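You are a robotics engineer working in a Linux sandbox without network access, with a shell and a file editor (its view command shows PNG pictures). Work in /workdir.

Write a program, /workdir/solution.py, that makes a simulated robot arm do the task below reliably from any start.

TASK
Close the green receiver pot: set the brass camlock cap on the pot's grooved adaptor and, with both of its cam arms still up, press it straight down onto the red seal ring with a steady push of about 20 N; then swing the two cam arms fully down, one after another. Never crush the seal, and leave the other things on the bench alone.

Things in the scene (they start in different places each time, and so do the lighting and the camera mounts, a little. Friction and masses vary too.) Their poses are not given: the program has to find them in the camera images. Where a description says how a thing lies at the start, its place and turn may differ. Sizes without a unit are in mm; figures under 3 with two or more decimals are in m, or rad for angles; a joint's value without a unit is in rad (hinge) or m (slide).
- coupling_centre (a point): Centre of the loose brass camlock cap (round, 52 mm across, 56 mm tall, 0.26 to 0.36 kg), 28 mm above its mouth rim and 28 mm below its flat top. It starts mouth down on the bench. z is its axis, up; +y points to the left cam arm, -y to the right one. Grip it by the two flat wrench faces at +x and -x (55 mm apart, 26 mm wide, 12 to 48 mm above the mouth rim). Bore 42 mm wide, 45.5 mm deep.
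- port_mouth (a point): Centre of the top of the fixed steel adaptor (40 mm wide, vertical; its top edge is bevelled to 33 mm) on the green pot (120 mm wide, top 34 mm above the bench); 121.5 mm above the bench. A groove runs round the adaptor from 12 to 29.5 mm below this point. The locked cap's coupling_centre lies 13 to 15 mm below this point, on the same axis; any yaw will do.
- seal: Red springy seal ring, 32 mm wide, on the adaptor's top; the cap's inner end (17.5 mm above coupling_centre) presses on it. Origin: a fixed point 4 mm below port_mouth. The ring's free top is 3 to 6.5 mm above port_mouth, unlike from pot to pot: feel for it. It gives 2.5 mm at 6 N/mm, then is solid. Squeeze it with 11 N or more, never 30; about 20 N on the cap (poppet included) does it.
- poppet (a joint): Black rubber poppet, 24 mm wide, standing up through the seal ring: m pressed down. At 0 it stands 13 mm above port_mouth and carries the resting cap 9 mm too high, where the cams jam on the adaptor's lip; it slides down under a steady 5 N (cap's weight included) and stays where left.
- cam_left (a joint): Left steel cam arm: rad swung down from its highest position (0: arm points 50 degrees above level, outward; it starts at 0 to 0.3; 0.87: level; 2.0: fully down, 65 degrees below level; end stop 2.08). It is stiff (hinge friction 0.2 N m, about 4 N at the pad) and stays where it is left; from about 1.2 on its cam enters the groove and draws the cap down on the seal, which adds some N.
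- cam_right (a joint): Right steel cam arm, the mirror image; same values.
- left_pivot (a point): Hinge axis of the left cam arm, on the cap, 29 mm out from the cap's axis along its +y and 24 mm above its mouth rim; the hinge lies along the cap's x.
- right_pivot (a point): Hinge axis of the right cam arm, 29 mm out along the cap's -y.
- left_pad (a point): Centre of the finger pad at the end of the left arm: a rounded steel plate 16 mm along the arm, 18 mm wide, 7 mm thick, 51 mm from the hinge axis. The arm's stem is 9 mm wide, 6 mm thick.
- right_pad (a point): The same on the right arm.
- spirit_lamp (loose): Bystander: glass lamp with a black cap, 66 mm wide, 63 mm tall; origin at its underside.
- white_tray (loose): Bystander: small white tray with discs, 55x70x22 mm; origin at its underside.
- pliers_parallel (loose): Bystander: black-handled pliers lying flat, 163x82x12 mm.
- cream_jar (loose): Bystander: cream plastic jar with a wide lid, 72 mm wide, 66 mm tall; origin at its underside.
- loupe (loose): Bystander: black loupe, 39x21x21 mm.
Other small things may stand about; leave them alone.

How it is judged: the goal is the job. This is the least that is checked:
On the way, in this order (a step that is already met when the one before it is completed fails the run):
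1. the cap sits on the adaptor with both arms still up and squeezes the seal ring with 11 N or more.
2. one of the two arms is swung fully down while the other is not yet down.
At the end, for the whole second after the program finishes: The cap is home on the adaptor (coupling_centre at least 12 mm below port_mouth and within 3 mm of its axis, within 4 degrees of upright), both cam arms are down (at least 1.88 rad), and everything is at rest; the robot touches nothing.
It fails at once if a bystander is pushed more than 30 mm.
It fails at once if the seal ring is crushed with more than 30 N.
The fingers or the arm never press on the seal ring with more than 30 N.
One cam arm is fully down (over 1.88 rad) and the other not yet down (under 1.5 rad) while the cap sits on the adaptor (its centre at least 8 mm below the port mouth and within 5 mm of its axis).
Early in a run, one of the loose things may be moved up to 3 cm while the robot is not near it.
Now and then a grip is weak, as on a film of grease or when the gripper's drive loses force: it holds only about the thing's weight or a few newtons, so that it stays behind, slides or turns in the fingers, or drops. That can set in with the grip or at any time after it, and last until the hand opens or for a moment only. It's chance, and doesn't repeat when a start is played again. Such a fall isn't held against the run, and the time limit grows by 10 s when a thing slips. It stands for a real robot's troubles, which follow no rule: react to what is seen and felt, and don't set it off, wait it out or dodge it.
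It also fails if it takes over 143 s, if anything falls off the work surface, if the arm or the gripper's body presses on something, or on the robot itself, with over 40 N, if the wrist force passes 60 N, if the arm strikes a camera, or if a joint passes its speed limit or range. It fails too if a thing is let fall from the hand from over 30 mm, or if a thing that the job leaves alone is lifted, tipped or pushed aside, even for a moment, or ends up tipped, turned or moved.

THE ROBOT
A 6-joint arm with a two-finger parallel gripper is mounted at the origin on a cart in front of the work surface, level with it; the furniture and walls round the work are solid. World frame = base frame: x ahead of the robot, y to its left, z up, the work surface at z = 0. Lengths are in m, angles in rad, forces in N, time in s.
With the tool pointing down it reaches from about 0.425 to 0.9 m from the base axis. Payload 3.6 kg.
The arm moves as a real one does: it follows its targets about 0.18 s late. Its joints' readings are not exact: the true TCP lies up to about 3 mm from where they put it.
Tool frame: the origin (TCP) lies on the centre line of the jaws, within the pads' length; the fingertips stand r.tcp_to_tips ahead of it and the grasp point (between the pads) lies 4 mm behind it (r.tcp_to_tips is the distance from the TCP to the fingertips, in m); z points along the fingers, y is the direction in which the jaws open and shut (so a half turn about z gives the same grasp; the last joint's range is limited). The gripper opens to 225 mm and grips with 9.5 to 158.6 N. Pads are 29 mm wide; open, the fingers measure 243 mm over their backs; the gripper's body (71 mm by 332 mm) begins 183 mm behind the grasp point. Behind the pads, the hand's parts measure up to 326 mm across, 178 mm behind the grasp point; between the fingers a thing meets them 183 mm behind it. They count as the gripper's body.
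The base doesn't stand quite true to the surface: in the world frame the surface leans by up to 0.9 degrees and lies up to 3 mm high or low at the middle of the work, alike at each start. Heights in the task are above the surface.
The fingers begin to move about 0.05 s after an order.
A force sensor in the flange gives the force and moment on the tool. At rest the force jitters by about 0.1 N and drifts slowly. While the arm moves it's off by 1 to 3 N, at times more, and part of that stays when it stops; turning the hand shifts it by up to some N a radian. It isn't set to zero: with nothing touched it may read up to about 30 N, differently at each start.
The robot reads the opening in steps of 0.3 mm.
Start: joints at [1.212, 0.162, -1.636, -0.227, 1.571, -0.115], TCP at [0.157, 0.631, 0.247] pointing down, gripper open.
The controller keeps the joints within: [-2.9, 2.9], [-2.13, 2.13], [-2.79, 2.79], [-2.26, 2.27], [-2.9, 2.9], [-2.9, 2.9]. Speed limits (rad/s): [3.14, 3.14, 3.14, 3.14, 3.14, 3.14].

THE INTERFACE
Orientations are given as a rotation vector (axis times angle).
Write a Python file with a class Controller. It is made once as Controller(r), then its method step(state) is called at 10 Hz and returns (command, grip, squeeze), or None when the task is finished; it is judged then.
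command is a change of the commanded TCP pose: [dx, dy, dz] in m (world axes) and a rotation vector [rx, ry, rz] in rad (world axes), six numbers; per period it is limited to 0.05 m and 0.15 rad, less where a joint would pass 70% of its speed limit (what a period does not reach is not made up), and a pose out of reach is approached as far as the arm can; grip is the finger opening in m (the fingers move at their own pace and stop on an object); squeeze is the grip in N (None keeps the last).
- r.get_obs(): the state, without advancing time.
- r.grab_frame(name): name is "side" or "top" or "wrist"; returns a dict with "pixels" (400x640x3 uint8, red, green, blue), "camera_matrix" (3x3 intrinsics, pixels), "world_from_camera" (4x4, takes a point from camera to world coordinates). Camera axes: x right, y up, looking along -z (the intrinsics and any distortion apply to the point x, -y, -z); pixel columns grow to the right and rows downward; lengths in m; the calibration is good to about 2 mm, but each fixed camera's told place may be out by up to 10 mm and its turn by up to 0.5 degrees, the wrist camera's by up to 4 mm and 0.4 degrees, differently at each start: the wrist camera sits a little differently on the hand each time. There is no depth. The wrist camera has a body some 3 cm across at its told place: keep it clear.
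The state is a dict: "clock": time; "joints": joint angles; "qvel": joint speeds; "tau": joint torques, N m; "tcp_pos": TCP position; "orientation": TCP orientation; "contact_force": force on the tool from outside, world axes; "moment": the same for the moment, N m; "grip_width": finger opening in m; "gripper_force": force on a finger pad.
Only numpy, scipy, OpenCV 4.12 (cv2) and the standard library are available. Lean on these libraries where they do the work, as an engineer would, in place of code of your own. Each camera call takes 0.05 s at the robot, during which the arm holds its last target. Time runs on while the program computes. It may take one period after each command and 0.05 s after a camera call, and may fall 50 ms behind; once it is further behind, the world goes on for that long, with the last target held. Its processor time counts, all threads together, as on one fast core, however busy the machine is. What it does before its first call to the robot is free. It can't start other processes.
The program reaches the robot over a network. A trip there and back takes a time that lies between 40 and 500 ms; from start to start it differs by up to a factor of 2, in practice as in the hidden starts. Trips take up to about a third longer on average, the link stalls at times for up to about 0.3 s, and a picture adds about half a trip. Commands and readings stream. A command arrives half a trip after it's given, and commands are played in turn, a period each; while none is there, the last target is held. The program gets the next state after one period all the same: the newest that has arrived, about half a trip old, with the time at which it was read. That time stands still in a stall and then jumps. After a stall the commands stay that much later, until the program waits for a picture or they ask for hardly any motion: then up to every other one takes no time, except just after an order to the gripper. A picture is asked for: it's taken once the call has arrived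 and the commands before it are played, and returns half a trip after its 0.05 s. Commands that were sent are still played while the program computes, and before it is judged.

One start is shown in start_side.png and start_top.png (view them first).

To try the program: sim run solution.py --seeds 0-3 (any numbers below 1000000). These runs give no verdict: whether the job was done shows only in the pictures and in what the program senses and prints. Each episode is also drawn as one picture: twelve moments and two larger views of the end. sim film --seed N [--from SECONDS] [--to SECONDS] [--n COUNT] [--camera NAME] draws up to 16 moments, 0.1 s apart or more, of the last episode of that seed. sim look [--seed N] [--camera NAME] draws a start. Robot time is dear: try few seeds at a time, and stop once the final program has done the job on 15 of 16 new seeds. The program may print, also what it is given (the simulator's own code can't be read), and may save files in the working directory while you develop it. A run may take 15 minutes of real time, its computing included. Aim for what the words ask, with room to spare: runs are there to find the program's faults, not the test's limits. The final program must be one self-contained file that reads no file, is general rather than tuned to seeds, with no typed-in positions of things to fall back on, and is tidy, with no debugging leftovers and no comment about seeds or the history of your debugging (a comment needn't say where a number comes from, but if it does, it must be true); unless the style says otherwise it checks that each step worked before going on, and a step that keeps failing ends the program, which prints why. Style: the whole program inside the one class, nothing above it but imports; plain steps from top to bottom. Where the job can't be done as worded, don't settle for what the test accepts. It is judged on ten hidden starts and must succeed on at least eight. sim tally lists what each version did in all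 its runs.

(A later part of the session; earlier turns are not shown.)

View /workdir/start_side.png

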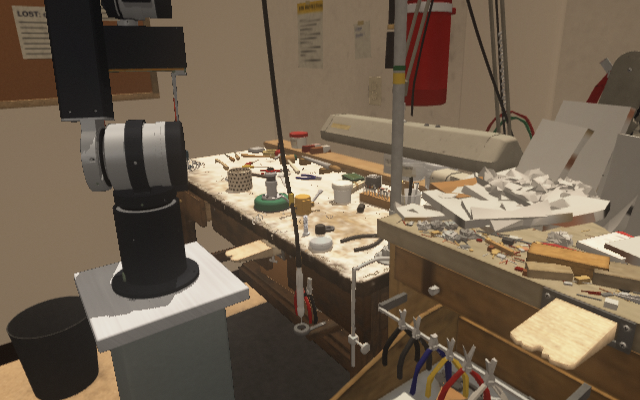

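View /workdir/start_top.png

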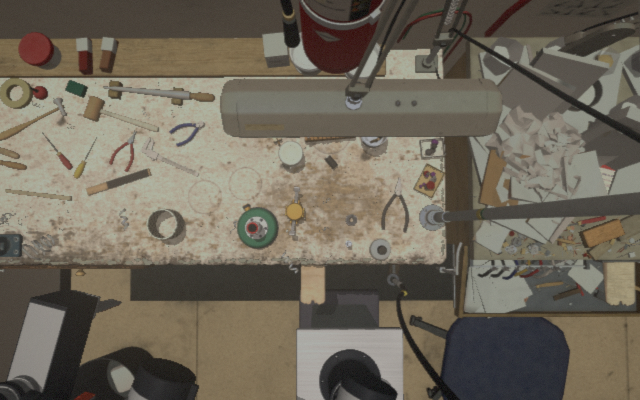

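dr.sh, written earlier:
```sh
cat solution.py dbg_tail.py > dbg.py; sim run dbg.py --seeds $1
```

```bash
cd /workdir && cat -n solution.py | sed -n 1,400p
```

```bash
cd /workdir && cat -n solution.py | sed -n 400,800p; cat dr.sh dbg_tail.py v.py rp.py ed.py; ls d
```

```text
     1	import itertools
     2	
     3	import cv2
     4	import numpy as np
     5	from scipy.optimize import least_squares
     6	from scipy.spatial.transform import Rotation
     7	
     8	
     9	class Controller:
    10	    """Sets the camlock cap on the pot, presses it home and swings its arms down.
    11	
    12	    The job is the generator `job`; every `yield` is one control period.
    13	    A hand pose is (position, yaw, lean): yaw is the heading of the tool's x axis,
    14	    lean its tilt about the jaw axis. A cap pose is (centre, Rotation).
    15	    """
    16	
    17	    PORT_HEIGHT = 0.1215   # adaptor top above the bench
    18	    HALF_CAP = 0.028       # cap centre to its rim, and to its top
    19	    ON_POPPET = -0.0045    # cap centre above the port when it rests on the raised poppet
    20	    CARRY = 0.056          # cap centre above the port while it is carried
    21	    PRESS_FORCE = 20.0
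    22	    SQUEEZE = 20.0
    23	    WIDE = 0.225
    24	    TRAVEL_Z = 0.2         # TCP height that clears the adaptor with the cap on it
    25	
    26	    # Fixed furniture of the workcell that the arm must keep clear of, as polylines.
    27	    FLEX_SHAFT = [[(0.283, -0.137, 0.16), (0.283, -0.108, 0.26), (0.283, -0.085, 0.41),
    28	                   (0.283, -0.070, 0.57), (0.283, -0.058, 0.75), (0.283, -0.058, 0.9)]]
    29	    POLE = [[(0.486, -0.24, 0.0), (0.486, -0.25, 0.8)]]
    30	    BENCH_LAMP = [[(x, -0.38, z), (x, 0.345, z)] for x, z in
    31	                  [(0.69, 0.185), (0.69, 0.23), (0.69, 0.275), (0.74, 0.275), (0.79, 0.275)]]
    32	    LAMP_ARM = [[(0.735, 0.0, 0.28), (0.76, -0.01, 0.35), (0.8, -0.05, 0.6)]]
    33	
    34	    class Failed(Exception):
    35	        """A step did not work."""
    36	
    37	    def __init__(self, r):
    38	        self.r = r
    39	        self.tips = r.tcp_to_tips
    40	        self.opening, self.squeeze = self.WIDE, self.SQUEEZE
    41	        self.camera_fix = np.eye(4)
    42	        self.release = 0.07
    43	        self.furniture = np.vstack([
    44	            np.linspace(a, b, int(np.linalg.norm(np.subtract(a, b)) / 0.015) + 2)
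    45	            for line in self.FLEX_SHAFT + self.POLE + self.BENCH_LAMP + self.LAMP_ARM
    46	            for a, b in zip(line, line[1:])])
    47	        self.steps = self.job()
    48	
    49	    def step(self, state):
    50	        self.state = state
    51	        try:
    52	            return list(next(self.steps)), self.opening, self.squeeze
    53	        except StopIteration:
    54	            return None
    55	        except self.Failed as why:
    56	            print(f"Stopped: {why}")
    57	            return None
    58	
    59	    # ------------------------------------------------------------------ the job
    60	
    61	    def job(self):
    62	        self.pos = np.array(self.state["tcp_pos"])
    63	        self.turn = Rotation.from_rotvec(self.state["orientation"])
    64	        x_axis = self.turn.apply([1, 0, 0])
    65	        self.yaw, self.lean = np.arctan2(x_axis[1], x_axis[0]), 0.0
    66	        self.park = self.pos.copy()
    67	
    68	        # 1. Calibrate the wrist camera on the fingers, and find the pot and the cap.
    69	        self.calibrate_wrist_camera()
    70	        overview = self.picture("top")
    71	        port = yield from self.measure_port(self.spot_pot(overview))
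    72	        cap_guess = self.spot_cap(overview)
    73	
    74	        # 2. Pick the cap up and set it on the adaptor.
    75	        for _ in range(4):
    76	            self.picked_at = None
    77	            try:
    78	                cap = yield from self.measure_loose_cap(cap_guess, port)
    79	                held = yield from self.pick_up(cap, port)
    80	                yield from self.set_on_adaptor(held, port)
    81	            except self.Failed as why:
    82	                self.say(f"Setback: {why}")
    83	                yield from self.put_back()
    84	            if self.hand_is_over(port):
    85	                heading = yield from self.look_at_pot(port)
    86	                if heading is not None:
    87	                    break
    88	            if self.picked_at is None or not self.hand_is_over(self.picked_at[0]):
    89	                yield from self.travel(self.park, 0.0, 0.0)
    90	                yield from self.settle()
    91	                cap_guess = self.spot_cap(self.picture("top"))
    92	        else:
    93	            raise self.Failed("could not get the cap onto the adaptor")
    94	
    95	        # 3. Press it down onto the seal.
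    96	        top_z = yield from self.press(port)
    97	
    98	        # 4. Swing the arms down, one after the other.
    99	        between_pivots = np.r_[port[:2], top_z + 0.0015 - 0.032]
   100	        for half_turn in (np.pi, 0):
   101	            for _ in range(2):
   102	                if (yield from self.swing_arm(between_pivots, heading + half_turn)):
   103	                    break
   104	                heading = yield from self.look_at_pot(port, heading)
   105	                if heading is None:
   106	                    raise self.Failed("the cap has come off the adaptor")
   107	            else:
   108	                raise self.Failed("a cam arm would not go down")
   109	
   110	        # 5. Stand clear and check.
   111	        if (yield from self.look_at_pot(port)) is None:
   112	            raise self.Failed("the cap has come off the adaptor")
   113	        self.say("cap locked")
   114	
   115	    # ---------------------------------------------------------------- its steps
   116	
   117	    def calibrate_wrist_camera(self):
   118	        """Correct the camera's told pose so that the red finger pads lie where they must."""
   119	        frame = self.picture("wrist")
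   120	        face = self.state["grip_width"] * 500 + 0.2
   121	        pads = [self.turn.apply(self.box((-13.2, 13.2), (s * face, s * (face + 2.5)), (6.7, -94.3)))
   122	                + self.state["tcp_pos"] for s in (1, -1)]
   123	        points = np.vstack([self.red_outline(frame, pad, 14) for pad in pads])
   124	
   125	        def correction(x):
   126	            fix = np.eye(4)
   127	            fix[:3, :3] = Rotation.from_rotvec(x[3:], degrees=True).as_matrix()
   128	            fix[:3, 3] = x[:3] / 1000
   129	            return fix
   130	
   131	        def misfit(x):
   132	            errors = self.outline_error(self.moved(frame, correction(x)), pads, points)
   133	            return np.r_[errors, x[:3] / 4, x[3:] / 0.3]
   134	
   135	        x, error = self.fit(misfit, np.zeros(6))
   136	        self.say(f"camera correction {x.round(2)}, misfit {error:.2f} px")
   137	        if error > 1.0:
   138	            raise self.Failed("the wrist camera could not be calibrated")
   139	        self.camera_fix = correction(x)
   140	
   141	    def measure_port(self, guess):
   142	        """Port mouth, from the red ring in two wrist pictures."""
   143	        frames = yield from self.look_from_two_sides(guess)
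   144	        views = [(frame, self.red_outline(frame, self.lathe((16, 0)) + guess, 32)) for frame in frames]
   145	
   146	        def twist(degrees):
   147	            """A turn about the tool's axis, as seen from the camera; it takes up the last joint's offset."""
   148	            tool = np.eye(4)
   149	            tool[:3, :3], tool[:3, 3] = self.turn.as_matrix(), self.state["tcp_pos"]
   150	            camera = np.linalg.inv(tool) @ frames[-1]["world_from_camera"]
   151	            spin = np.eye(4)
   152	            spin[:3, :3] = Rotation.from_euler("z", degrees, degrees=True).as_matrix()
   153	            return np.linalg.inv(camera) @ spin @ camera
   154	
   155	        def misfit(x):
   156	            ring = [self.lathe((x[3], 0), (x[3], 4.75)) + guess + x[:3] / 1000]
   157	            fix = twist(x[4])
   158	            return np.concatenate([self.outline_error(self.moved(f, fix), ring, p) for f, p in views])
   159	
   160	        seen = self.on_level(views[0][0], views[0][1].mean(axis=0), guess[2])
   161	        x, error = self.fit(misfit, np.r_[1000 * (seen - guess), 16, 0])
   162	        port = guess + x[:3] / 1000
   163	        self.say(f"port at {port.round(4)}, ring radius {x[3]:.1f} mm, twist {x[4]:.2f}, misfit {error:.2f} px")
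   164	        if error > 1.0 or abs(x[2]) > 15 or abs(x[3] - 16) > 2.5:
   165	            raise self.Failed("the seal ring was not recognised")
   166	        self.camera_fix = self.camera_fix @ twist(x[4])
   167	        self.round_pot = self.standing_things([self.moved(f, twist(x[4])) for f in frames],
   168	                                              port - [0, 0, self.PORT_HEIGHT])
   169	        return port
   170	
   171	    def measure_loose_cap(self, guess, port):
   172	        """The pose of the cap on the bench. Also notes the bystanders near it and near the pot."""
   173	        frames = yield from self.look_from_two_sides(guess)
   174	        centre, turn = self.fit_cap(frames, guess, doubt=(50, 50, 0.01))
   175	        self.say(f"cap at {centre.round(4)}, arms along {np.degrees(self.heading(turn)):.0f} deg")
   176	        if abs(centre[2] - self.HALF_CAP) > 0.015:
   177	            raise self.Failed("the cap is not standing on the bench")
   178	
   179	        points = np.vstack([self.round_pot, self.standing_things(frames, centre - [0, 0, self.HALF_CAP])])
   180	        across, along, _ = np.abs(turn.inv().apply(points - centre)).T
   181	        is_cap = (np.hypot(across, along) < 0.04) | ((across < 0.02) & (along < 0.09))
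   182	        is_pot = np.linalg.norm((points - port)[:, :2], axis=1) < 0.068
   183	        self.bystanders = points[~is_cap & ~is_pot]
   184	        return centre, turn
   185	
   186	    def pick_up(self, cap, port):
   187	        """Grip the cap and lift it a little. Returns its pose in the tool frame."""
   188	        centre, turn = cap
   189	        yaw, lean, to_tcp, opening = self.choose_grip(centre, turn, port)
   190	
   191	        # Look again from just above, then go down round it.
   192	        self.opening = 0.085
   193	        yield from self.travel(centre + to_tcp + [0, 0, 0.15], yaw, lean)
   194	        self.picked_at = centre + to_tcp, yaw, lean
   195	        yield from self.move(centre + to_tcp + [0, 0, 0.065])
   196	        yield from self.tare()
   197	        centre, turn = self.fit_cap([self.picture("wrist")], centre, turn, (20, 0.01, 0.01))
   198	        grasp = centre + to_tcp - self.sag
   199	        self.opening = self.release = opening
   200	        yield from self.move(grasp + [0, 0, 0.055], speed=0.1)
   201	        if not (yield from self.guarded_move(grasp, 0.05, 10)):
   202	            raise self.Failed("the fingers met something on the way down to the cap")
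   203	
   204	        self.opening = 0.04
   205	        yield from self.wait_for_fingers()
   206	        self.say(f"closed to {1000 * self.state['grip_width']:.1f} mm with {self.state['gripper_force']:.1f} N")
   207	        self.check_holding()
   208	
   209	        # Lift a little and see whether it came along.
   210	        held = self.to_tool(centre, turn)
   211	        yield from self.move(grasp + [0, 0, 0.02], speed=0.06)
   212	        held = yield from self.look_at_held_cap(held)
   213	        lifted, turn = self.from_tool(held)
   214	        if lifted[2] - centre[2] < 0.014 or self.tilt(turn) > 6:
   215	            yield from self.move(self.pos - [0, 0, max(lifted[2] - centre[2] - 0.003, 0)], speed=0.04)
   216	            raise self.Failed("the cap has slipped in the fingers")
   217	        return held
   218	
   219	    def look_at_held_cap(self, held):
   220	        """The cap's pose in the tool frame, seen afresh."""
   221	        yield from self.settle()
   222	        self.check_holding()
   223	        expected, turn = self.from_tool(held)
   224	        frames = [self.picture("wrist")]
   225	        centre, seen_turn = self.fit_cap(frames, expected, turn, (10, 10, 2))
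   226	        if abs(centre[2] - expected[2]) < 0.005:   # within what one picture can tell: keep the known height
   227	            centre, seen_turn = self.fit_cap(frames, expected, turn, (10, 0.01, 2))
   228	        self.say(f"in hand: shifted {(1000 * (centre - expected)).round(1)} mm")
   229	        return self.to_tool(centre, seen_turn)
   230	
   231	    def set_on_adaptor(self, held, port):
   232	        """Carry the cap over, lower it onto the poppet and let go."""
   233	        goal, yaw = self.choose_placing(held, self.lean, port)
   234	        if goal is None:
   235	            raise self.Failed("there is no room to set the cap on the adaptor")
   236	        yield from self.move(np.r_[self.pos[:2], goal[2]], watch=self.check_holding)
   237	        yield from self.travel(goal, yaw, self.lean, watch=self.check_holding)
   238	
   239	        for _ in range(3):
   240	            held = yield from self.look_at_held_cap(held)
   241	            centre, turn = self.from_tool(held)
   242	            axis = Rotation.from_euler("z", -self.yaw).apply(turn.apply([0, 0, 1]))
   243	            tipped = np.arctan2(axis[0], axis[2])
   244	            if abs(tipped) > np.radians(4):   # it has turned in the fingers: lean the hand to right it
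   245	                lean = self.lean + tipped
   246	                yield from self.travel(port + [0, 0, self.CARRY] - self.hand(self.yaw, lean).apply(held[0]),
   247	                                       self.yaw, lean, watch=self.check_holding)
   248	                continue
   249	            above = self.pos + (port - centre) * [1, 1, 0]
   250	            bottom = self.pos[2] + port[2] + self.ON_POPPET + 0.001 - centre[2]
   251	            yield from self.move(above)
   252	            yield from self.move(np.r_[above[:2], bottom + 0.042], speed=0.04, watch=self.check_holding)
   253	            if (yield from self.lower_onto_poppet(bottom)):
   254	                yield from self.let_go()
   255	                return
   256	            yield from self.move(above, speed=0.05)
   257	        raise self.Failed("the cap would not go onto the adaptor")
   258	
   259	    def lower_onto_poppet(self, bottom):
   260	        """Lower the held cap, yielding to side forces. False if it sticks well above `bottom`."""
   261	        yield from self.tare()
   262	        while self.pos[2] > bottom + 1e-6 and self.force()[2] < 9:
   263	            self.check_holding()
   264	            force = self.force()
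   265	            aside = np.clip((force[:2] - np.clip(force[:2], -2, 2)) * 2e-5, -2e-4, 2e-4)
   266	            z = self.next_height(lead=0.006 if force[2] < 3.5 else 0.0015, step=0.0015)
   267	            yield self.go(np.r_[self.pos[:2] + aside, max(z, bottom)])
   268	        yield from self.settle()
   269	        short = self.pos[2] - bottom
   270	        self.say(f"lowered to {1000 * short:.1f} mm above the poppet, force {self.force().round(1)} N")
   271	        return short < 0.012
   272	
   273	    def let_go(self):
   274	        """Open the fingers a little and rise."""
   275	        self.opening = self.release
   276	        yield from self.wait_for_fingers()
   277	        yield from self.move(self.pos + [0, 0, 0.02], speed=0.05)
   278	        yield from self.move(np.r_[self.pos[:2], max(self.pos[2], self.TRAVEL_Z - 0.02)], speed=0.15)
   279	
   280	    def look_at_pot(self, port, near_heading=np.pi / 2):
   281	        """The heading of the arms of the cap on the adaptor; None if it is not seen sitting there."""
   282	        above = np.r_[port[:2], self.TRAVEL_Z]
   283	        yield from self.move(np.r_[self.pos[:2], max(self.pos[2], above[2])])
   284	        self.opening = 0.1
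   285	        yield from self.travel(above, self.nearest_yaw(0.0, above), 0.0)
   286	        yield from self.settle()
   287	        try:
   288	            centre, turn = self.fit_cap([self.picture("wrist")], port + [0, 0, self.ON_POPPET])
   289	        except self.Failed as why:
   290	            self.say(f"Setback: {why}")
   291	            return None
   292	        self.say(f"cap seen {(1000 * (centre - port)).round(1)} mm from the port, tilted {self.tilt(turn):.1f} deg")
   293	        if np.linalg.norm((centre - port)[:2]) > 0.005 or centre[2] > port[2] + 0.012:
   294	            return None
   295	        return near_heading + (self.heading(turn) - near_heading + np.pi / 2) % np.pi - np.pi / 2
   296	
   297	    def put_back(self):
   298	        """Free the hand; a cap still held aloft is first put down where it was found."""
   299	        if self.picked_at is None:
   300	            return
   301	        pos, yaw, lean = self.picked_at
   302	        if self.holding() and self.pos[2] > pos[2] + 0.025:
   303	            yield from self.move(np.r_[self.pos[:2], max(self.pos[2], pos[2] + 0.15)], speed=0.1)
   304	            yield from self.travel(pos + [0, 0, 0.15], yaw, lean)
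   305	            yield from self.move(pos + [0, 0, 0.03])
   306	            yield from self.tare()
   307	            yield from self.guarded_move(pos, 0.015, 6)
   308	        yield from self.let_go()
   309	
   310	    def press(self, port):
   311	        """Push on the cap's flat top with the closed fingertips. Returns the top's height.
   312	
   313	        The force is read late, and the joints stick and jump when inched under load. So the
   314	        depth for the full push is found by smooth strokes, each a little deeper than the last.
   315	        """
   316	        self.opening = 0.0
   317	        yield from self.wait_for_fingers()
   318	        raised = port + [0, 0, self.ON_POPPET + self.HALF_CAP + self.tips]
   319	        yield from self.move(raised + [0, 0, 0.005], speed=0.08)
   320	        yield from self.tare()
   321	
   322	        # Push the poppet down until the seal is felt.
   323	        yield from self.move(raised - [0, 0, 0.003], speed=0.012)
   324	        while self.force()[2] < 5.5:
   325	            if self.pos[2] < raised[2] - 0.019:
   326	                raise self.Failed("the seal was not felt")
   327	            yield self.go(np.r_[self.pos[:2], self.next_height(lead=0.0015, step=0.0005)])
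   328	        push = yield from self.steady_push()
   329	
   330	        # Ring and arm together give 3.3 N/mm up to a push of 16 N, and 25 N/mm once the ring is solid.
   331	        bottom = self.pos - [0, 0, np.clip((14.5 - push) / 3300, 0.001, 0.002)]
   332	        for _ in range(7):
   333	            yield from self.move(bottom, speed=0.018)
   334	            push = yield from self.steady_push()
   335	            if push > self.PRESS_FORCE - 2.5:
   336	                break
   337	            bottom = bottom - [0, 0, np.clip((16 - push) / 3300, 0, 0.0006) + 0.0001]
   338	            yield from self.move(bottom + [0, 0, 0.016], speed=0.06)
   339	            yield from self.wait(0.3)
   340	        else:
   341	            raise self.Failed("the push would not build up")
   342	        yield from self.wait(1.0)
   343	
   344	        top_z = self.state["tcp_pos"][2] - self.tips
   345	        self.say(f"pressed with {push:.1f} N, cap top {1000 * (top_z - port[2]):.1f} mm above the port")
   346	        yield from self.move(self.pos + [0, 0, 0.03], speed=0.06)
   347	        if top_z > port[2] + 0.0195:
   348	            raise self.Failed("the cap has stuck above the seal")
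   349	        return top_z
   350	
   351	    def steady_push(self):
   352	        """The downward push, once the late readings have caught up and stopped changing."""
   353	        yield from self.wait(0.9)
   354	        pushes = {}
   355	        for _ in range(25):
   356	            pushes[self.state["clock"]] = self.force()[2]
   357	            latest = list(pushes.values())[-4:]
   358	            if len(latest) == 4 and np.ptp(latest) < 0.6 and latest[-1] > 4:
   359	                break
   360	            yield np.zeros(6)
   361	        self.say(f"push {self.force().round(1)} at {self.pos[2]*1000:.2f} {self.state['tcp_pos'][2]*1000:.2f}")
   362	        return np.mean(latest)
   363	
   364	    def tcp_on_arm(self, between_pivots, direction, angle):
   365	        """Where the closed fingertips bear on the pad of the arm that is swung down by `angle`."""
   366	        rise = np.radians(50) - angle
   367	        along = np.array([np.cos(rise), np.sin(rise)])
   368	        if rise > 0:   # the flat fingertip rides on the end of the pad
   369	            out, up = 55.5 * along + [2, 3.5]
   370	        else:          # its inner edge bears on the pad's face
   371	            out, up = 48.5 * along + 3.5 * np.array([-along[1], along[0]]) + [9, 0]
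   372	        offset = np.r_[(29 + out) * np.array([np.cos(direction), np.sin(direction)]), up] / 1000
   373	        return between_pivots + offset + [0, 0, self.tips]
   374	
   375	    def swing_arm(self, between_pivots, direction):
   376	        """Lead one arm's pad down its arc with the closed fingertips until it meets its stop."""
   377	        between_pivots = between_pivots - self.sag
   378	        start = self.tcp_on_arm(between_pivots, direction, 0)
   379	        above = start + [0, 0, 0.016]
   380	        yield from self.travel(above, self.nearest_yaw(direction + np.pi / 2, above), 0.0)
   381	        yield from self.move(start + [0, 0, 0.006], speed=0.06)
   382	        yield from self.tare()
   383	        yield from self.move(start, speed=0.03)
   384	        for angle in np.r_[np.arange(0.045, 1.9, 0.045), np.arange(1.91, 2.145, 0.02)]:
   385	            if np.linalg.norm(self.force()) > 22:
   386	                break
   387	            yield self.go(self.tcp_on_arm(between_pivots, direction, angle))
   388	        yield from self.settle()
   389	
   390	        # The arm is down if it pushes back on the fingers where only a lowered arm lets them go.
   391	        outward = np.array([np.cos(direction), np.sin(direction), 0])
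   392	        angles = np.arange(0, 2.3, 0.01)
   393	        reached = min(angles, key=lambda a: np.linalg.norm(
   394	            self.tcp_on_arm(between_pivots, direction, a) - self.state["tcp_pos"]))
   395	        push = self.force() @ outward
   396	        self.say(f"arm swung to {reached:.2f} rad, pushing back with {push:.1f} N")
   397	        yield from self.move(self.pos + 0.006 * outward + [0, 0, 0.004], speed=0.04)
   398	        yield from self.move(np.r_[self.pos[:2], above[2]], speed=0.2)
   399	        return reached > 2.0 and push > 2
   400
```

```text
   400	
   401	    # ----------------------------------------------------------------- planning
   402	
   403	    def choose_grip(self, centre, turn, port):
   404	        """(yaw, lean, TCP's offset from the cap's centre, opening) of the best grip there is room for.
   405	
   406	        Square on the wrench faces is best, leaning the hand as need be. Where the lamp or
   407	        the flex shaft rules that out, the jaws are skewed, onto the faces' edges or the round shoulder.
   408	        """
   409	        def cost(grip):
   410	            skew, lean, half = abs(grip[0]), abs(grip[1]), grip[2]
   411	            kind = 2 * skew if skew <= 10 else 65 + skew if skew < 60 else 75 + (90 - skew) / 2
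   412	            return kind + lean + abs(yaw_of(grip))
   413	
   414	        def yaw_of(grip):
   415	            return self.wrap_yaw(heading + np.radians(grip[0] + grip[2]), centre)
   416	
   417	        heading = self.heading(turn)
   418	        grips = sorted(itertools.product(range(-85, 91, 5), range(-40, 41, 5), (0, 180)), key=cost)
   419	        adaptor = np.vstack([self.lathe((20, z)) + port for z in (10, -20, -50)])[::3]
   420	        near = self.bystanders[np.linalg.norm((self.bystanders - centre)[:, :2], axis=1) < 0.12]
   421	        for margin, finger_margin in ((0.012, 0.006), (0.005, 0.002)):
   422	            for grip in grips:
   423	                skew, yaw, lean = np.radians(grip[0]), yaw_of(grip), np.radians(grip[1])
   424	                hand = self.hand(yaw, lean)
   425	                to_tips = hand.apply([0, 0, self.tips])
   426	                if self.clearance(centre - to_tips + [0, 0, 0.008], yaw, lean, adaptor) < margin:
   427	                    continue
   428	                width = 0.055 * np.cos(skew) + 0.026 * abs(np.sin(skew))
   429	                opening = width + 0.01 if abs(grip[0]) < 60 else 0.059
   430	                height = self.lowest_tip_height(skew, lean, opening)
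   431	                if height is None:
   432	                    continue
   433	                if self.distance(near, self.fingers(centre + [0, 0, height], hand, opening)) < finger_margin:
   434	                    continue
   435	                to_tcp = [0, 0, height] - to_tips
   436	                if any(self.clearance(centre + to_tcp + [0, 0, up], yaw, lean, adaptor) < margin
   437	                       for up in (0.15, 0, 0.05, 0.1)):
   438	                    continue
   439	                held = hand.inv().apply(-to_tcp), hand.inv() * turn
   440	                if self.choose_placing(held, lean, port)[0] is not None:
   441	                    self.say(f"grip: {grip[0]} deg off the wrench faces, hand leaning {grip[1]} deg")
   442	                    return yaw, lean, to_tcp, opening
   443	        raise self.Failed("there is no room for the hand to grip the cap")
   444	
   445	    def lowest_tip_height(self, skew, lean, opening):
   446	        """Lowest fingertip height above the cap's centre that spares its raised arms and their lugs."""
   447	        rise = np.radians(50)
   448	        arm = [(x, 29 + s * np.cos(rise) - 3 * np.sin(rise), -4 + s * np.sin(rise) + 3 * np.cos(rise))
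   449	               for s in range(0, 60, 2) for x in ((-4.5, 0, 4.5) if s < 43 else (-9, 0, 9))]
   450	        points = np.vstack([np.array(arm) / 1000, self.box((-10.7, 10.7), (30, 36), (3,))])
   451	        hand = self.hand(np.pi / 2 + skew, lean)
   452	        for height in np.arange(-0.002, 0.0175, 0.001):
   453	            if self.distance(points, self.fingers([0, 0, height], hand, opening)) > 0.0015:
   454	                return height
   455	        return None
   456	
   457	    @staticmethod
   458	    def fingers(tips, hand, opening):
   459	        """The space the two fingers sweep as they close from `opening` on the cap, as boxes."""
   460	        inner, outer = min(0.026, opening / 2), opening / 2 + 0.009
   461	        axes = hand.as_matrix()
   462	        return [(tips + axes @ [0, side * (inner + outer) / 2, -0.06], axes, (0.0145, (outer - inner) / 2, 0.06))
   463	                for side in (1, -1)]
   464	
   465	    def choose_placing(self, held, lean, port):
   466	        """(TCP position, yaw) that holds the cap over the port with room to swing its arms afterwards."""
   467	        between_pivots = port - [0, 0, 0.018]
   468	        arms_in_hand = self.heading(self.hand(0, lean) * held[1])
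   469	        for finger_margin, swerve in itertools.product((0.008, 0.002, -1),
   470	                                                       (0, 10, -10, 20, -20, 35, -35, 50, -50, 70, -70, 90)):
   471	            heading = np.radians(90 + swerve)
   472	            pushes = [self.tcp_on_arm(between_pivots, direction, angle)
   473	                      for direction in (heading, heading + np.pi) for angle in (0, 1, 1.6, 1.8, 2)]
   474	            fingers = [box for p in pushes
   475	                       for box in self.fingers(p - [0, 0, self.tips], self.hand(heading - np.pi / 2, 0), 0)]
   476	            if any(self.clearance(p, self.wrap_yaw(heading - np.pi / 2, p), 0) < 0.012 for p in pushes):
   477	                continue
   478	            if self.distance(self.bystanders, fingers) < finger_margin:
   479	                continue
   480	            yaws = [self.wrap_yaw(heading - arms_in_hand + half, port) for half in (0, np.pi)]
   481	            for yaw in sorted(yaws, key=lambda y: abs(y - self.yaw)):
   482	                goal = port + [0, 0, self.CARRY] - self.hand(yaw, lean).apply(held[0])
   483	                if all(self.clearance(goal - [0, 0, down], yaw, lean) > 0.01 for down in (0, 0.03, 0.062)):
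   484	                    return goal, yaw
   485	        return None, None
   486	
   487	    def nearest_yaw(self, yaw, pos):
   488	        """The yaw or its half turn, whichever is nearer and has room, for the upright hand."""
   489	        yaws = [self.wrap_yaw(yaw + half, pos) for half in (0, np.pi)]
   490	        return min(yaws, key=lambda y: (min(self.clearance(pos, y + d, 0) for d in (-0.2, 0.2)) < 0.01,
   491	                                        abs(y - self.yaw)))
   492	
   493	    @staticmethod
   494	    def wrap_yaw(yaw, place):
   495	        """The yaw, counted from the middle of the last joint's range at that place."""
   496	        middle = np.arctan2(place[1], place[0]) - 0.14
   497	        return middle + (yaw - middle + np.pi) % (2 * np.pi) - np.pi
   498	
   499	    def clearance(self, pos, yaw, lean, also=None):
   500	        """Least distance of arm, hand and wrist camera from the furniture; -1 if out of reach."""
   501	        shoulder_z, upper_arm, forearm, wrist_link, offset, tool = 0.28, 0.4294, 0.3445, 0.2409, 0.0748, 0.38
   502	        axes = self.hand(yaw, lean).as_matrix()
   503	        wrist = pos - tool * axes[:, 2]
   504	        base = np.arctan2(wrist[1], wrist[0]) - np.arcsin(offset / max(np.hypot(*wrist[:2]), offset))
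   505	        plane = Rotation.from_euler("z", base).as_matrix()
   506	        ahead, left, up = plane.T
   507	        link = np.cross(axes[:, 2], left)
   508	        link /= np.linalg.norm(link)
   509	        housing = wrist - offset * left - wrist_link * link
   510	        out, high = housing @ ahead, housing[2] - shoulder_z
   511	        span = np.hypot(out, high)
   512	        if not 0.19 < span < 0.76:
   513	            return -1
   514	        shoulder = np.arctan2(out, high) - np.arccos((span**2 + upper_arm**2 - forearm**2) / (2 * span * upper_arm))
   515	        elbow = (shoulder_z + upper_arm * np.cos(shoulder)) * up + upper_arm * np.sin(shoulder) * ahead
   516	        along = (housing - elbow) / forearm
   517	        if along @ link < np.cos(2.1) or axes[:, 0] @ link < np.cos(2.78):   # range of joints 4 and 6
   518	            return -1
   519	        boxes = [(elbow, plane, (0.075, 0.09, 0.075)),
   520	                 ((elbow + housing) / 2, np.c_[along, left, np.cross(along, left)], (0.172, 0.037, 0.04)),
   521	                 (housing + 0.015 * left, plane, (0.057, 0.097, 0.057)),
   522	                 (wrist - 0.1 * link, np.c_[link, left, np.cross(link, left)], (0.14, 0.04, 0.04)),
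   523	                 (pos + axes @ [0, 0, -0.25], axes, (0.036, 0.166, 0.068)),
   524	                 (pos + axes @ [0.08, 0, -0.285], axes, (0.022, 0.025, 0.022)),
   525	                 (pos + axes @ [0, 0, -0.09], axes, (0.015, 0.052, 0.1))]
   526	        return self.distance(self.furniture if also is None else np.vstack([self.furniture, also]), boxes)
   527	
   528	    @staticmethod
   529	    def distance(points, boxes):
   530	        """Least distance from points to boxes given as (middle, axes, half sizes)."""
   531	        gaps = [np.maximum(np.abs((points - middle) @ axes) - half, 0) for middle, axes, half in boxes]
   532	        return np.sqrt(np.square(gaps).sum(axis=2).min(initial=np.inf))
   533	
   534	    # ------------------------------------------------------------------- motion
   535	
   536	    @staticmethod
   537	    def hand(yaw, lean):
   538	        return Rotation.from_euler("ZXY", [yaw, np.pi, lean])
   539	
   540	    def go(self, pos, yaw=None, lean=None):
   541	        """The command that takes the commanded pose to the given one."""
   542	        self.yaw = self.yaw if yaw is None else yaw
   543	        self.lean = self.lean if lean is None else lean
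   544	        pos, turn = np.array(pos, float), self.hand(self.yaw, self.lean)
   545	        command = np.r_[pos - self.pos, (turn * self.turn.inv()).as_rotvec()]
   546	        self.pos, self.turn = pos, turn
   547	        return command
   548	
   549	    def move(self, pos, yaw=None, lean=None, speed=0.25, watch=None):
   550	        """Smooth straight move; `speed` is the peak speed and `watch` is called every period."""
   551	        start = np.r_[self.pos, self.yaw, self.lean]
   552	        change = np.r_[pos, self.yaw if yaw is None else yaw, self.lean if lean is None else lean] - start
   553	        seconds = 1.5 * max(np.linalg.norm(change[:3]) / speed, abs(change[3]) / 1.3, abs(change[4]) / 0.6)
   554	        for t in np.linspace(0, 1, int(10 * seconds) + 3)[1:]:
   555	            pose = start + change * t * t * (3 - 2 * t)
   556	            yield self.go(pose[:3], pose[3], pose[4])
   557	            if watch:
   558	                watch()
   559	
   560	    def travel(self, pos, yaw, lean, watch=None):
   561	        """Move above the bench by the simplest route that keeps clear of the furniture."""
   562	        start, goal = np.r_[self.pos, self.yaw, self.lean], np.r_[pos, yaw, lean]
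   563	        margin = max(min(0.012, *(self.clearance(p[:3], *p[3:]) - 0.003 for p in (start, goal))), 0.001)
   564	
   565	        def clear(a, b):
   566	            poses = np.linspace(a, b, int(np.linalg.norm((b - a) * [1, 1, 1, 0.15, 0.4]) / 0.012) + 2)
   567	            return all(self.clearance(p[:3], *p[3:]) >= margin for p in poses[1:-1])
   568	
   569	        # Besides the direct way: turn the hand at either end, or at a place to the left of the tighter end.
   570	        x, y = min(start, goal, key=lambda p: p[1])[:2]
   571	        places = [start[:3], goal[:3]] + [(x + dx, y + dy, max(start[2], goal[2])) for dy in (0.06, 0.12, 0.2)
   572	                                          for dx in (0, -0.04, 0.04, -0.08)]
   573	        arrive = [np.r_[place, start[3:]] for place in places]
   574	        leave = [np.r_[place, goal[3:]] for place in places]
   575	        routes = [[]] + [[via] for pair in zip(arrive, leave) for via in pair] + list(map(list, zip(arrive, leave)))
   576	        for route in routes:
   577	            if all(clear(a, b) for a, b in zip([start] + route, route + [goal])):
   578	                for pose in route + [goal]:
   579	                    yield from self.move(pose[:3], *pose[3:], watch=watch)
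   580	                return
   581	        raise self.Failed("there is no clear route for the arm")
   582	
   583	    def guarded_move(self, pos, speed, limit):
   584	        """Straight move that stops and returns False if the force passes `limit`."""
   585	        for command in itertools.chain(self.move(pos, speed=speed), self.settle()):
   586	            yield command
   587	            if np.linalg.norm(self.force()) > limit:
   588	                yield self.go(self.state["tcp_pos"] + [0, 0, 0.003])
   589	                return False
   590	        return True
   591	
   592	    def settle(self):
   593	        """Wait until the readings show the arm at rest on its commanded pose."""
   594	        calm, last = 0, self.state
   595	        for _ in range(25):
   596	            yield np.zeros(6)
   597	            now = self.state
   598	            if now["clock"] > last["clock"]:
   599	                twist = (Rotation.from_rotvec(now["orientation"]) * self.turn.inv()).magnitude()
   600	                near = np.linalg.norm(now["tcp_pos"] - self.pos) < 0.002 and twist < 0.01
   601	                still = np.linalg.norm(now["tcp_pos"] - last["tcp_pos"]) < 0.0002
   602	                calm = calm + 1 if near and still else 0
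   603	                last = now
   604	            if calm >= 2:
   605	                return
   606	
   607	    def wait(self, seconds):
   608	        for _ in range(round(10 * seconds)):
   609	            yield np.zeros(6)
   610	
   611	    def tare(self):
   612	        """At rest: zero the force, and note how far the arm stands off its commanded position."""
   613	        yield from self.settle()
   614	        readings = []
   615	        for _ in range(3):
   616	            readings.append(self.state["contact_force"])
   617	            yield np.zeros(6)
   618	        self.force_zero = np.mean(readings, axis=0)
   619	        self.sag = np.clip(self.state["tcp_pos"] - self.pos, -0.001, 0.001)
   620	
   621	    def next_height(self, lead, step):
   622	        """Next commanded height of a descent that stays within `lead` of the readings, however late they are."""
   623	        limit = self.state["tcp_pos"][2] - self.sag[2] - lead
   624	        return np.clip(limit, self.pos[2] - step, self.pos[2] - 1e-5)
   625	
   626	    def force(self):
   627	        return self.state["contact_force"] - self.force_zero
   628	
   629	    def wait_for_fingers(self):
   630	        """Wait until the fingers have reached their order or have stopped on something."""
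   631	        calm, last = 0, self.state
   632	        for _ in range(30):
   633	            yield np.zeros(6)
   634	            now = self.state
   635	            if abs(now["grip_width"] - self.opening) < 0.0015:
   636	                return
   637	            if now["clock"] > last["clock"]:
   638	                blocked = now["gripper_force"] > 1 and now["grip_width"] > self.opening
   639	                calm = calm + 1 if blocked and abs(now["grip_width"] - last["grip_width"]) < 0.0004 else 0
   640	                last = now
   641	            if calm >= 3:
   642	                return
   643	
   644	    def hand_is_over(self, place):
   645	        return np.linalg.norm((self.pos - place)[:2]) < 0.04
   646	
   647	    def holding(self):
   648	        return self.opening < 0.046 < self.state["grip_width"] < 0.066
   649	
   650	    def check_holding(self):
   651	        if not self.holding():
   652	            raise self.Failed("the cap is not in the fingers")
   653	
   654	    def to_tool(self, centre, turn):
   655	        back = Rotation.from_rotvec(self.state["orientation"]).inv()
   656	        return back.apply(centre - self.state["tcp_pos"]), back * turn
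   657	
   658	    def from_tool(self, held):
   659	        tool = Rotation.from_rotvec(self.state["orientation"])
   660	        return self.state["tcp_pos"] + tool.apply(held[0]), tool * held[1]
   661	
   662	    def say(self, text):
   663	        print(f"{self.state['clock']:6.1f} s  {text}")
   664	
   665	    # ------------------------------------------------------------------- vision
   666	
   667	    def picture(self, name):
   668	        frame = self.r.grab_frame(name)
   669	        return self.moved(frame, self.camera_fix) if name == "wrist" else frame
   670	
   671	    @staticmethod
   672	    def moved(frame, fix):
   673	        return dict(frame, world_from_camera=frame["world_from_camera"] @ fix)
   674	
   675	    def look_from_two_sides(self, place):
   676	        """Two wrist pictures of a place, 10 cm apart and as near to it as the furniture allows."""
   677	        self.opening = self.WIDE
   678	        second = np.array([np.clip(place[0] - 0.05, 0.45, 0.545), max(place[1], 0.25), self.TRAVEL_Z - 0.02])
   679	        while second[1] > place[1] - 0.05 and self.clearance(second - [0, 0.01, 0], 0, 0) > 0.025:
   680	            second[1] -= 0.01
   681	        frames = []
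   682	        for pos in (second + [0, 0.1, 0], second):
   683	            yield from self.travel(pos, 0.0, 0.0)
   684	            yield from self.settle()
   685	            frames.append(self.picture("wrist"))
   686	        return frames
   687	
   688	    def standing_things(self, frames, place):
   689	        """Points in whatever stands 25 to 95 mm tall round a place on the bench, by stereo.
   690	
   691	        Both pictures are mapped onto the bench at 1 mm a pixel, so disparity means height.
   692	        """
   693	        rows, columns = np.indices((300, 360))
   694	        bench = place + np.dstack([150 - rows, 180 - columns, 0 * rows]) / 1000
   695	        maps = []
   696	        for frame in frames:
   697	            grey = cv2.GaussianBlur(frame["pixels"].mean(axis=2), (0, 0), 0.7)
   698	            grey = np.uint8(np.clip((np.log(grey + 10) - 3) * 95, 0, 255))
   699	            pixels = self.project(frame, bench.reshape(-1, 3)).reshape(300, 360, 2).astype(np.float32)
   700	            maps.append(cv2.remap(grey, pixels, None, cv2.INTER_LINEAR))
   701	        matcher = cv2.StereoSGBM_create(-4, 32, 7, P1=400, P2=3000, disp12MaxDiff=1, preFilterCap=15,
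   702	                                        uniquenessRatio=12, speckleWindowSize=150, speckleRange=1,
   703	                                        mode=cv2.STEREO_SGBM_MODE_HH)
   704	        shift = matcher.compute(*maps) / 16000
   705	        first, second = (frame["world_from_camera"][:3, 3] for frame in frames)
   706	        points = bench + (first - bench) * (shift / (shift + np.linalg.norm(first - second)))[..., None]
   707	        height = points[..., 2] - place[2]
   708	        tall = np.uint8((height > 0.025) & (height < 0.095))
   709	        tall = cv2.erode(tall, np.ones((3, 3), np.uint8))   # block matching fattens things
   710	        tops = points[::3, ::3][tall[::3, ::3] > 0]
   711	        return np.vstack([tops - [0, 0, down] for down in (0, 0.015, 0.03, 0.045)])
   712	
   713	    @staticmethod
   714	    def log_colours(frame, black=-8):
   715	        """Log of red, green and blue above a black level: their differences do not change in shadow."""
   716	        smooth = cv2.GaussianBlur(frame["pixels"].astype(np.float32), (0, 0), 0.7)
   717	        return cv2.split(np.log(np.maximum(smooth - black, 4)))
   718	
   719	    def yellowness(self, frame, black=-8):
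   720	        """How yellow each pixel is; 0 for red ones."""
   721	        red, green, _ = self.log_colours(frame)
   722	        is_red = red - green > 0.55
   723	        red, green, blue = self.log_colours(frame, black)
   724	        return np.where(is_red, 0, np.minimum(red, green) - blue)
   725	
   726	    def red_outline(self, frame, shape, slack):
   727	        """Outline of the largest red blob within `slack` pixels of where a shape should appear."""
   728	        red, green, blue = self.log_colours(frame)
   729	        redness = np.uint8(np.clip(red - np.maximum(green, blue), 0, 0.9) * 250)
   730	        window = np.zeros_like(redness)
   731	        hull = cv2.convexHull(self.project(frame, shape).astype(np.int32))
   732	        cv2.fillConvexPoly(window, hull, 1)
   733	        cv2.polylines(window, [hull], True, 1, 2 * slack)
   734	        level, _ = cv2.threshold(redness[window > 0], 0, 1, cv2.THRESH_OTSU)
   735	        mask = np.uint8(redness > max(level, 85)) & window
   736	        return self.outline(frame["pixels"], self.largest_blob(mask))
   737	
   738	    def work_area(self, frame):
   739	        """Mask of the pixels that show the reachable part of the bench."""
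   740	        rows, columns = np.indices(frame["pixels"].shape[:2])
   741	        x, y, _ = np.moveaxis(self.on_level(frame, np.dstack([columns, rows]), 0.04), -1, 0)
   742	        return (x > 0.35) & (x < 0.7) & (y > -0.2) & (y < 0.6)
   743	
   744	    def spot_pot(self, frame):
   745	        """Rough port position: above the largest green thing."""
   746	        red, green, blue = self.log_colours(frame)
   747	        mask = (green - red > 0.2) & (green > blue) & self.work_area(frame)
   748	        contours = cv2.findContours(mask.astype(np.uint8), cv2.RETR_EXTERNAL, cv2.CHAIN_APPROX_NONE)[0]
   749	        if not contours:
   750	            raise self.Failed("the green pot is not in the top picture")
   751	        middle, _ = cv2.minEnclosingCircle(max(contours, key=cv2.contourArea))
   752	        return np.r_[self.on_level(frame, middle, 0.025)[:2], self.PORT_HEIGHT]
   753	
   754	    def spot_cap(self, frame):
   755	        """Rough cap centre: the cap-sized disc that is most yellow against its surroundings."""
   756	        yellow = self.yellowness(frame)
   757	        disc = cv2.getStructuringElement(cv2.MORPH_ELLIPSE, (13, 13))
   758	        score = (cv2.erode(yellow, disc) - cv2.medianBlur(
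   759	            np.uint8(np.clip(yellow * 100, 0, 255)), 41) / 100) * self.work_area(frame)
   760	        _, best, _, pixel = cv2.minMaxLoc(cv2.GaussianBlur(score, (0, 0), 1))
   761	        if best < 0.15:
   762	            raise self.Failed("the brass cap is not in the top picture")
   763	        return np.r_[self.on_level(frame, pixel, 0.045)[:2], self.HALF_CAP]
   764	
   765	    def cap_outline(self, frame, guess):
   766	        """Outline of the brass nearest the guess, cut halfway between brass and bench colour."""
   767	        yellow = self.yellowness(frame, black=6)
   768	        near = np.zeros(yellow.shape, np.uint8)
   769	        cv2.circle(near, self.project(frame, guess)[0].astype(int).tolist(), 95, 1, -1)
   770	        if not near.any():
   771	            raise self.Failed("the cap is out of the wrist camera's view")
   772	        brass = cv2.erode(yellow, np.ones((21, 21), np.uint8))[near > 0].max()
   773	        bench = np.percentile(yellow[50:200], 70)
   774	        blob = self.largest_blob(np.uint8(yellow > (brass + bench) / 2) & near)
   775	        colour = np.maximum(frame["pixels"].astype(np.float32) - 6, 1)
   776	        return self.outline(colour / colour.sum(axis=2, keepdims=True), blob)
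   777	
   778	    def fit_cap(self, frames, guess, turn=None, doubt=(50, 50, 20)):
   779	        """Cap pose that explains its outline in the frames.
   780	
   781	        `doubt` is how far the guess may be out: mm sideways, mm in height, degrees of tilt.
   782	        """
   783	        parts = [self.lathe((26, -28), (25.7, 23), (23, 28)),
   784	                 self.box((-27.3, 27.3), (-12.5, 12.5), (-16, 19)),
   785	                 self.box((6, 10.9), (-36, 36), (-5, 3)),
   786	                 self.box((-6, -10.9), (-36, 36), (-5, 3))]
   787	        views = [(frame, self.cap_outline(frame, guess)) for frame in frames]
   788	        base = Rotation.identity() if turn is None else turn
   789	        sideways, height, tilt = doubt
   790	        swell = 1 if len(frames) > 1 or height < 1 else 0.001   # px; left free if the distance is known otherwise
   791	
   792	        def pose(x):
   793	            lean = Rotation.from_rotvec([x[4], x[5], 0], degrees=True)
   794	            return guess + x[:3] / 1000, lean * Rotation.from_euler("z", x[3], degrees=True) * base
   795	
   796	        def misfit(x):
   797	            centre, rotation = pose(x)
   798	            placed = [part @ rotation.as_matrix().T + centre for part in parts]
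   799	            errors = [self.outline_error(f, placed, p) - x[6] for f, p in views]
   800	            return np.concatenate(errors + [x[:2] / sideways, x[2:3] / height, x[4:6] / tilt, x[6:] / swell])
cat solution.py dbg_tail.py > dbg.py; sim run dbg.py --seeds $1

import pickle as _pk, time as _tm, os as _os
_Base = Controller
class Controller(_Base):
    def __init__(s, r):
        super().__init__(r); s._log=[]; s._fr=[]; s._said=[]
    def picture(s, name):
        f=super().picture(name); f['st']=s.state; f['name']=name; f['fix']=s.camera_fix.copy(); s._fr.append(f); s._dump(); return f
    def say(s,t):
        super().say(t); s._said.append((s.state['clock'],t))
    def _dump(s,end=False):
        if end:
            tag='%.3f'%s._log[0][0]['contact_force'][0]
            _pk.dump((s._fr,s._log,s._said),open('d/run_%s.pk'%tag,'wb')); print('dump',tag)
    def step(s, st):
        try: o=super().step(st)
        except Exception:
            import traceback; print(traceback.format_exc()); o=None
        g=s.steps; names=[]
        while g is not None and hasattr(g,'gi_code'): names.append(g.gi_code.co_name); g=g.gi_yieldfrom
        s._log.append((st,s.pos.copy(),getattr(s,'force_zero',np.zeros(3)),'/'.join(names[1:]),s.opening))
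        if o is None or (st['clock']>141 and not hasattr(s,'_d')): s._d=1; s._dump(True)
        return o
from g import *
import sys
from solution import Controller
class Rr: tcp_to_tips=.008
c=Controller(Rr());ims=[]
for a in sys.argv[1:]:
    tag,i,*g=a.split(':');f=pickle.load(open(f'd/run_{tag}.pk','rb'))[0][int(i)];im=f['pixels'][...,::-1].copy()
    if g:
        for q in c.cap_outline(f,np.array(eval(g[0]))): cv2.circle(im,q.round().astype(int),0,(255,0,0))
    elif int(i)==0: im[cv2.morphologyEx(c.red_mask(f),cv2.MORPH_GRADIENT,np.ones((2,2)))>0]=(255,0,0)
    ims.append(im)
while len(ims)%3: ims.append(ims[0]*0)
cv2.imwrite('m.png',np.vstack([np.hstack(ims[i:i+3]) for i in range(0,len(ims),3)]))
from g import *
import glob,re,sys,io,contextlib
from scipy.spatial.transform import Rotation as R
from solution import Controller
class Rr: tcp_to_tips=.008
def drive(g):
    try:
        while 1: next(g)
    except StopIteration as e: return e.value
def pose(st): T=np.eye(4);T[:3,:3]=R.from_rotvec(st['orientation']).as_matrix();T[:3,3]=st['tcp_pos'];return T
def load(fn):
    fr,log,said=pickle.load(open(fn,'rb'));c=Controller(Rr());c.say=lambda t:print('   ',t)
    told=np.linalg.inv(pose(fr[0]['st']))@fr[0]['world_from_camera']
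    def get(i):
        c.state=fr[i]['st'];c.turn=R.from_rotvec(c.state['orientation']);return dict(fr[i],world_from_camera=pose(c.state)@told@c.camera_fix)
    c.picture=lambda n:get(0);c.calibrate_wrist_camera()
    def two(i):
        def l(p): return [get(i),get(i+1)];yield
        c.look_from_two_sides=l
    two(2);port=drive(c.measure_port(c.spot_pot(fr[1])));two(4)
    return c,get,fr,said,port
if __name__=='__main__':
  out=[]
  for fn in sorted(glob.glob('d/run_*.pk')):
    print(fn);c,get,fr,said,port=load(fn)
    try: cen,turn=drive(c.measure_loose_cap(c.spot_cap(fr[1]),port))
    except c.Failed as e: print(e);continue
    V=[(get(i),c.cap_outline(get(i),cen),0) for i in (4,5)]
    if fr[6]['name']=='wrist':
        f=get(6);V.append((f,c.cap_outline(f,cen),0));c.fit_cap([f],cen,turn,(20,.01,2))
        if fr[7]['st']['grip_width']<.062:
            f=get(7);c.fit_cap([f],cen+[0,0,.02],turn,(10,10,2));c.fit_cap([f],cen+[0,0,.02],turn,(10,.01,2));V.append((f,c.cap_outline(f,cen+[0,0,.02]),1))
    out.append((cen,turn,V))
  pickle.dump(out,open('d/shape.pk','wb'))
s=open('solution.py').read()
def between(a,b,new):
    global s
    i=s.index(a);j=s.index(b,i);s=s[:i]+new+s[j:]
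def rep(a,b):
    global s
    assert a in s,a
    s=s.replace(a,b)
def save(): open('solution.py','w').write(s)
old
out_16.txt
out_18.txt
out_23.txt
out_35.txt
out_46.txt
out_54.txt
p0_side.pk
p0_top.pk
p0_wrist.pk
p1.pk
run_-3.482.pk
run_-7.897.pk
run_5.980.pk
run_7.547.pk
shape.pk
```

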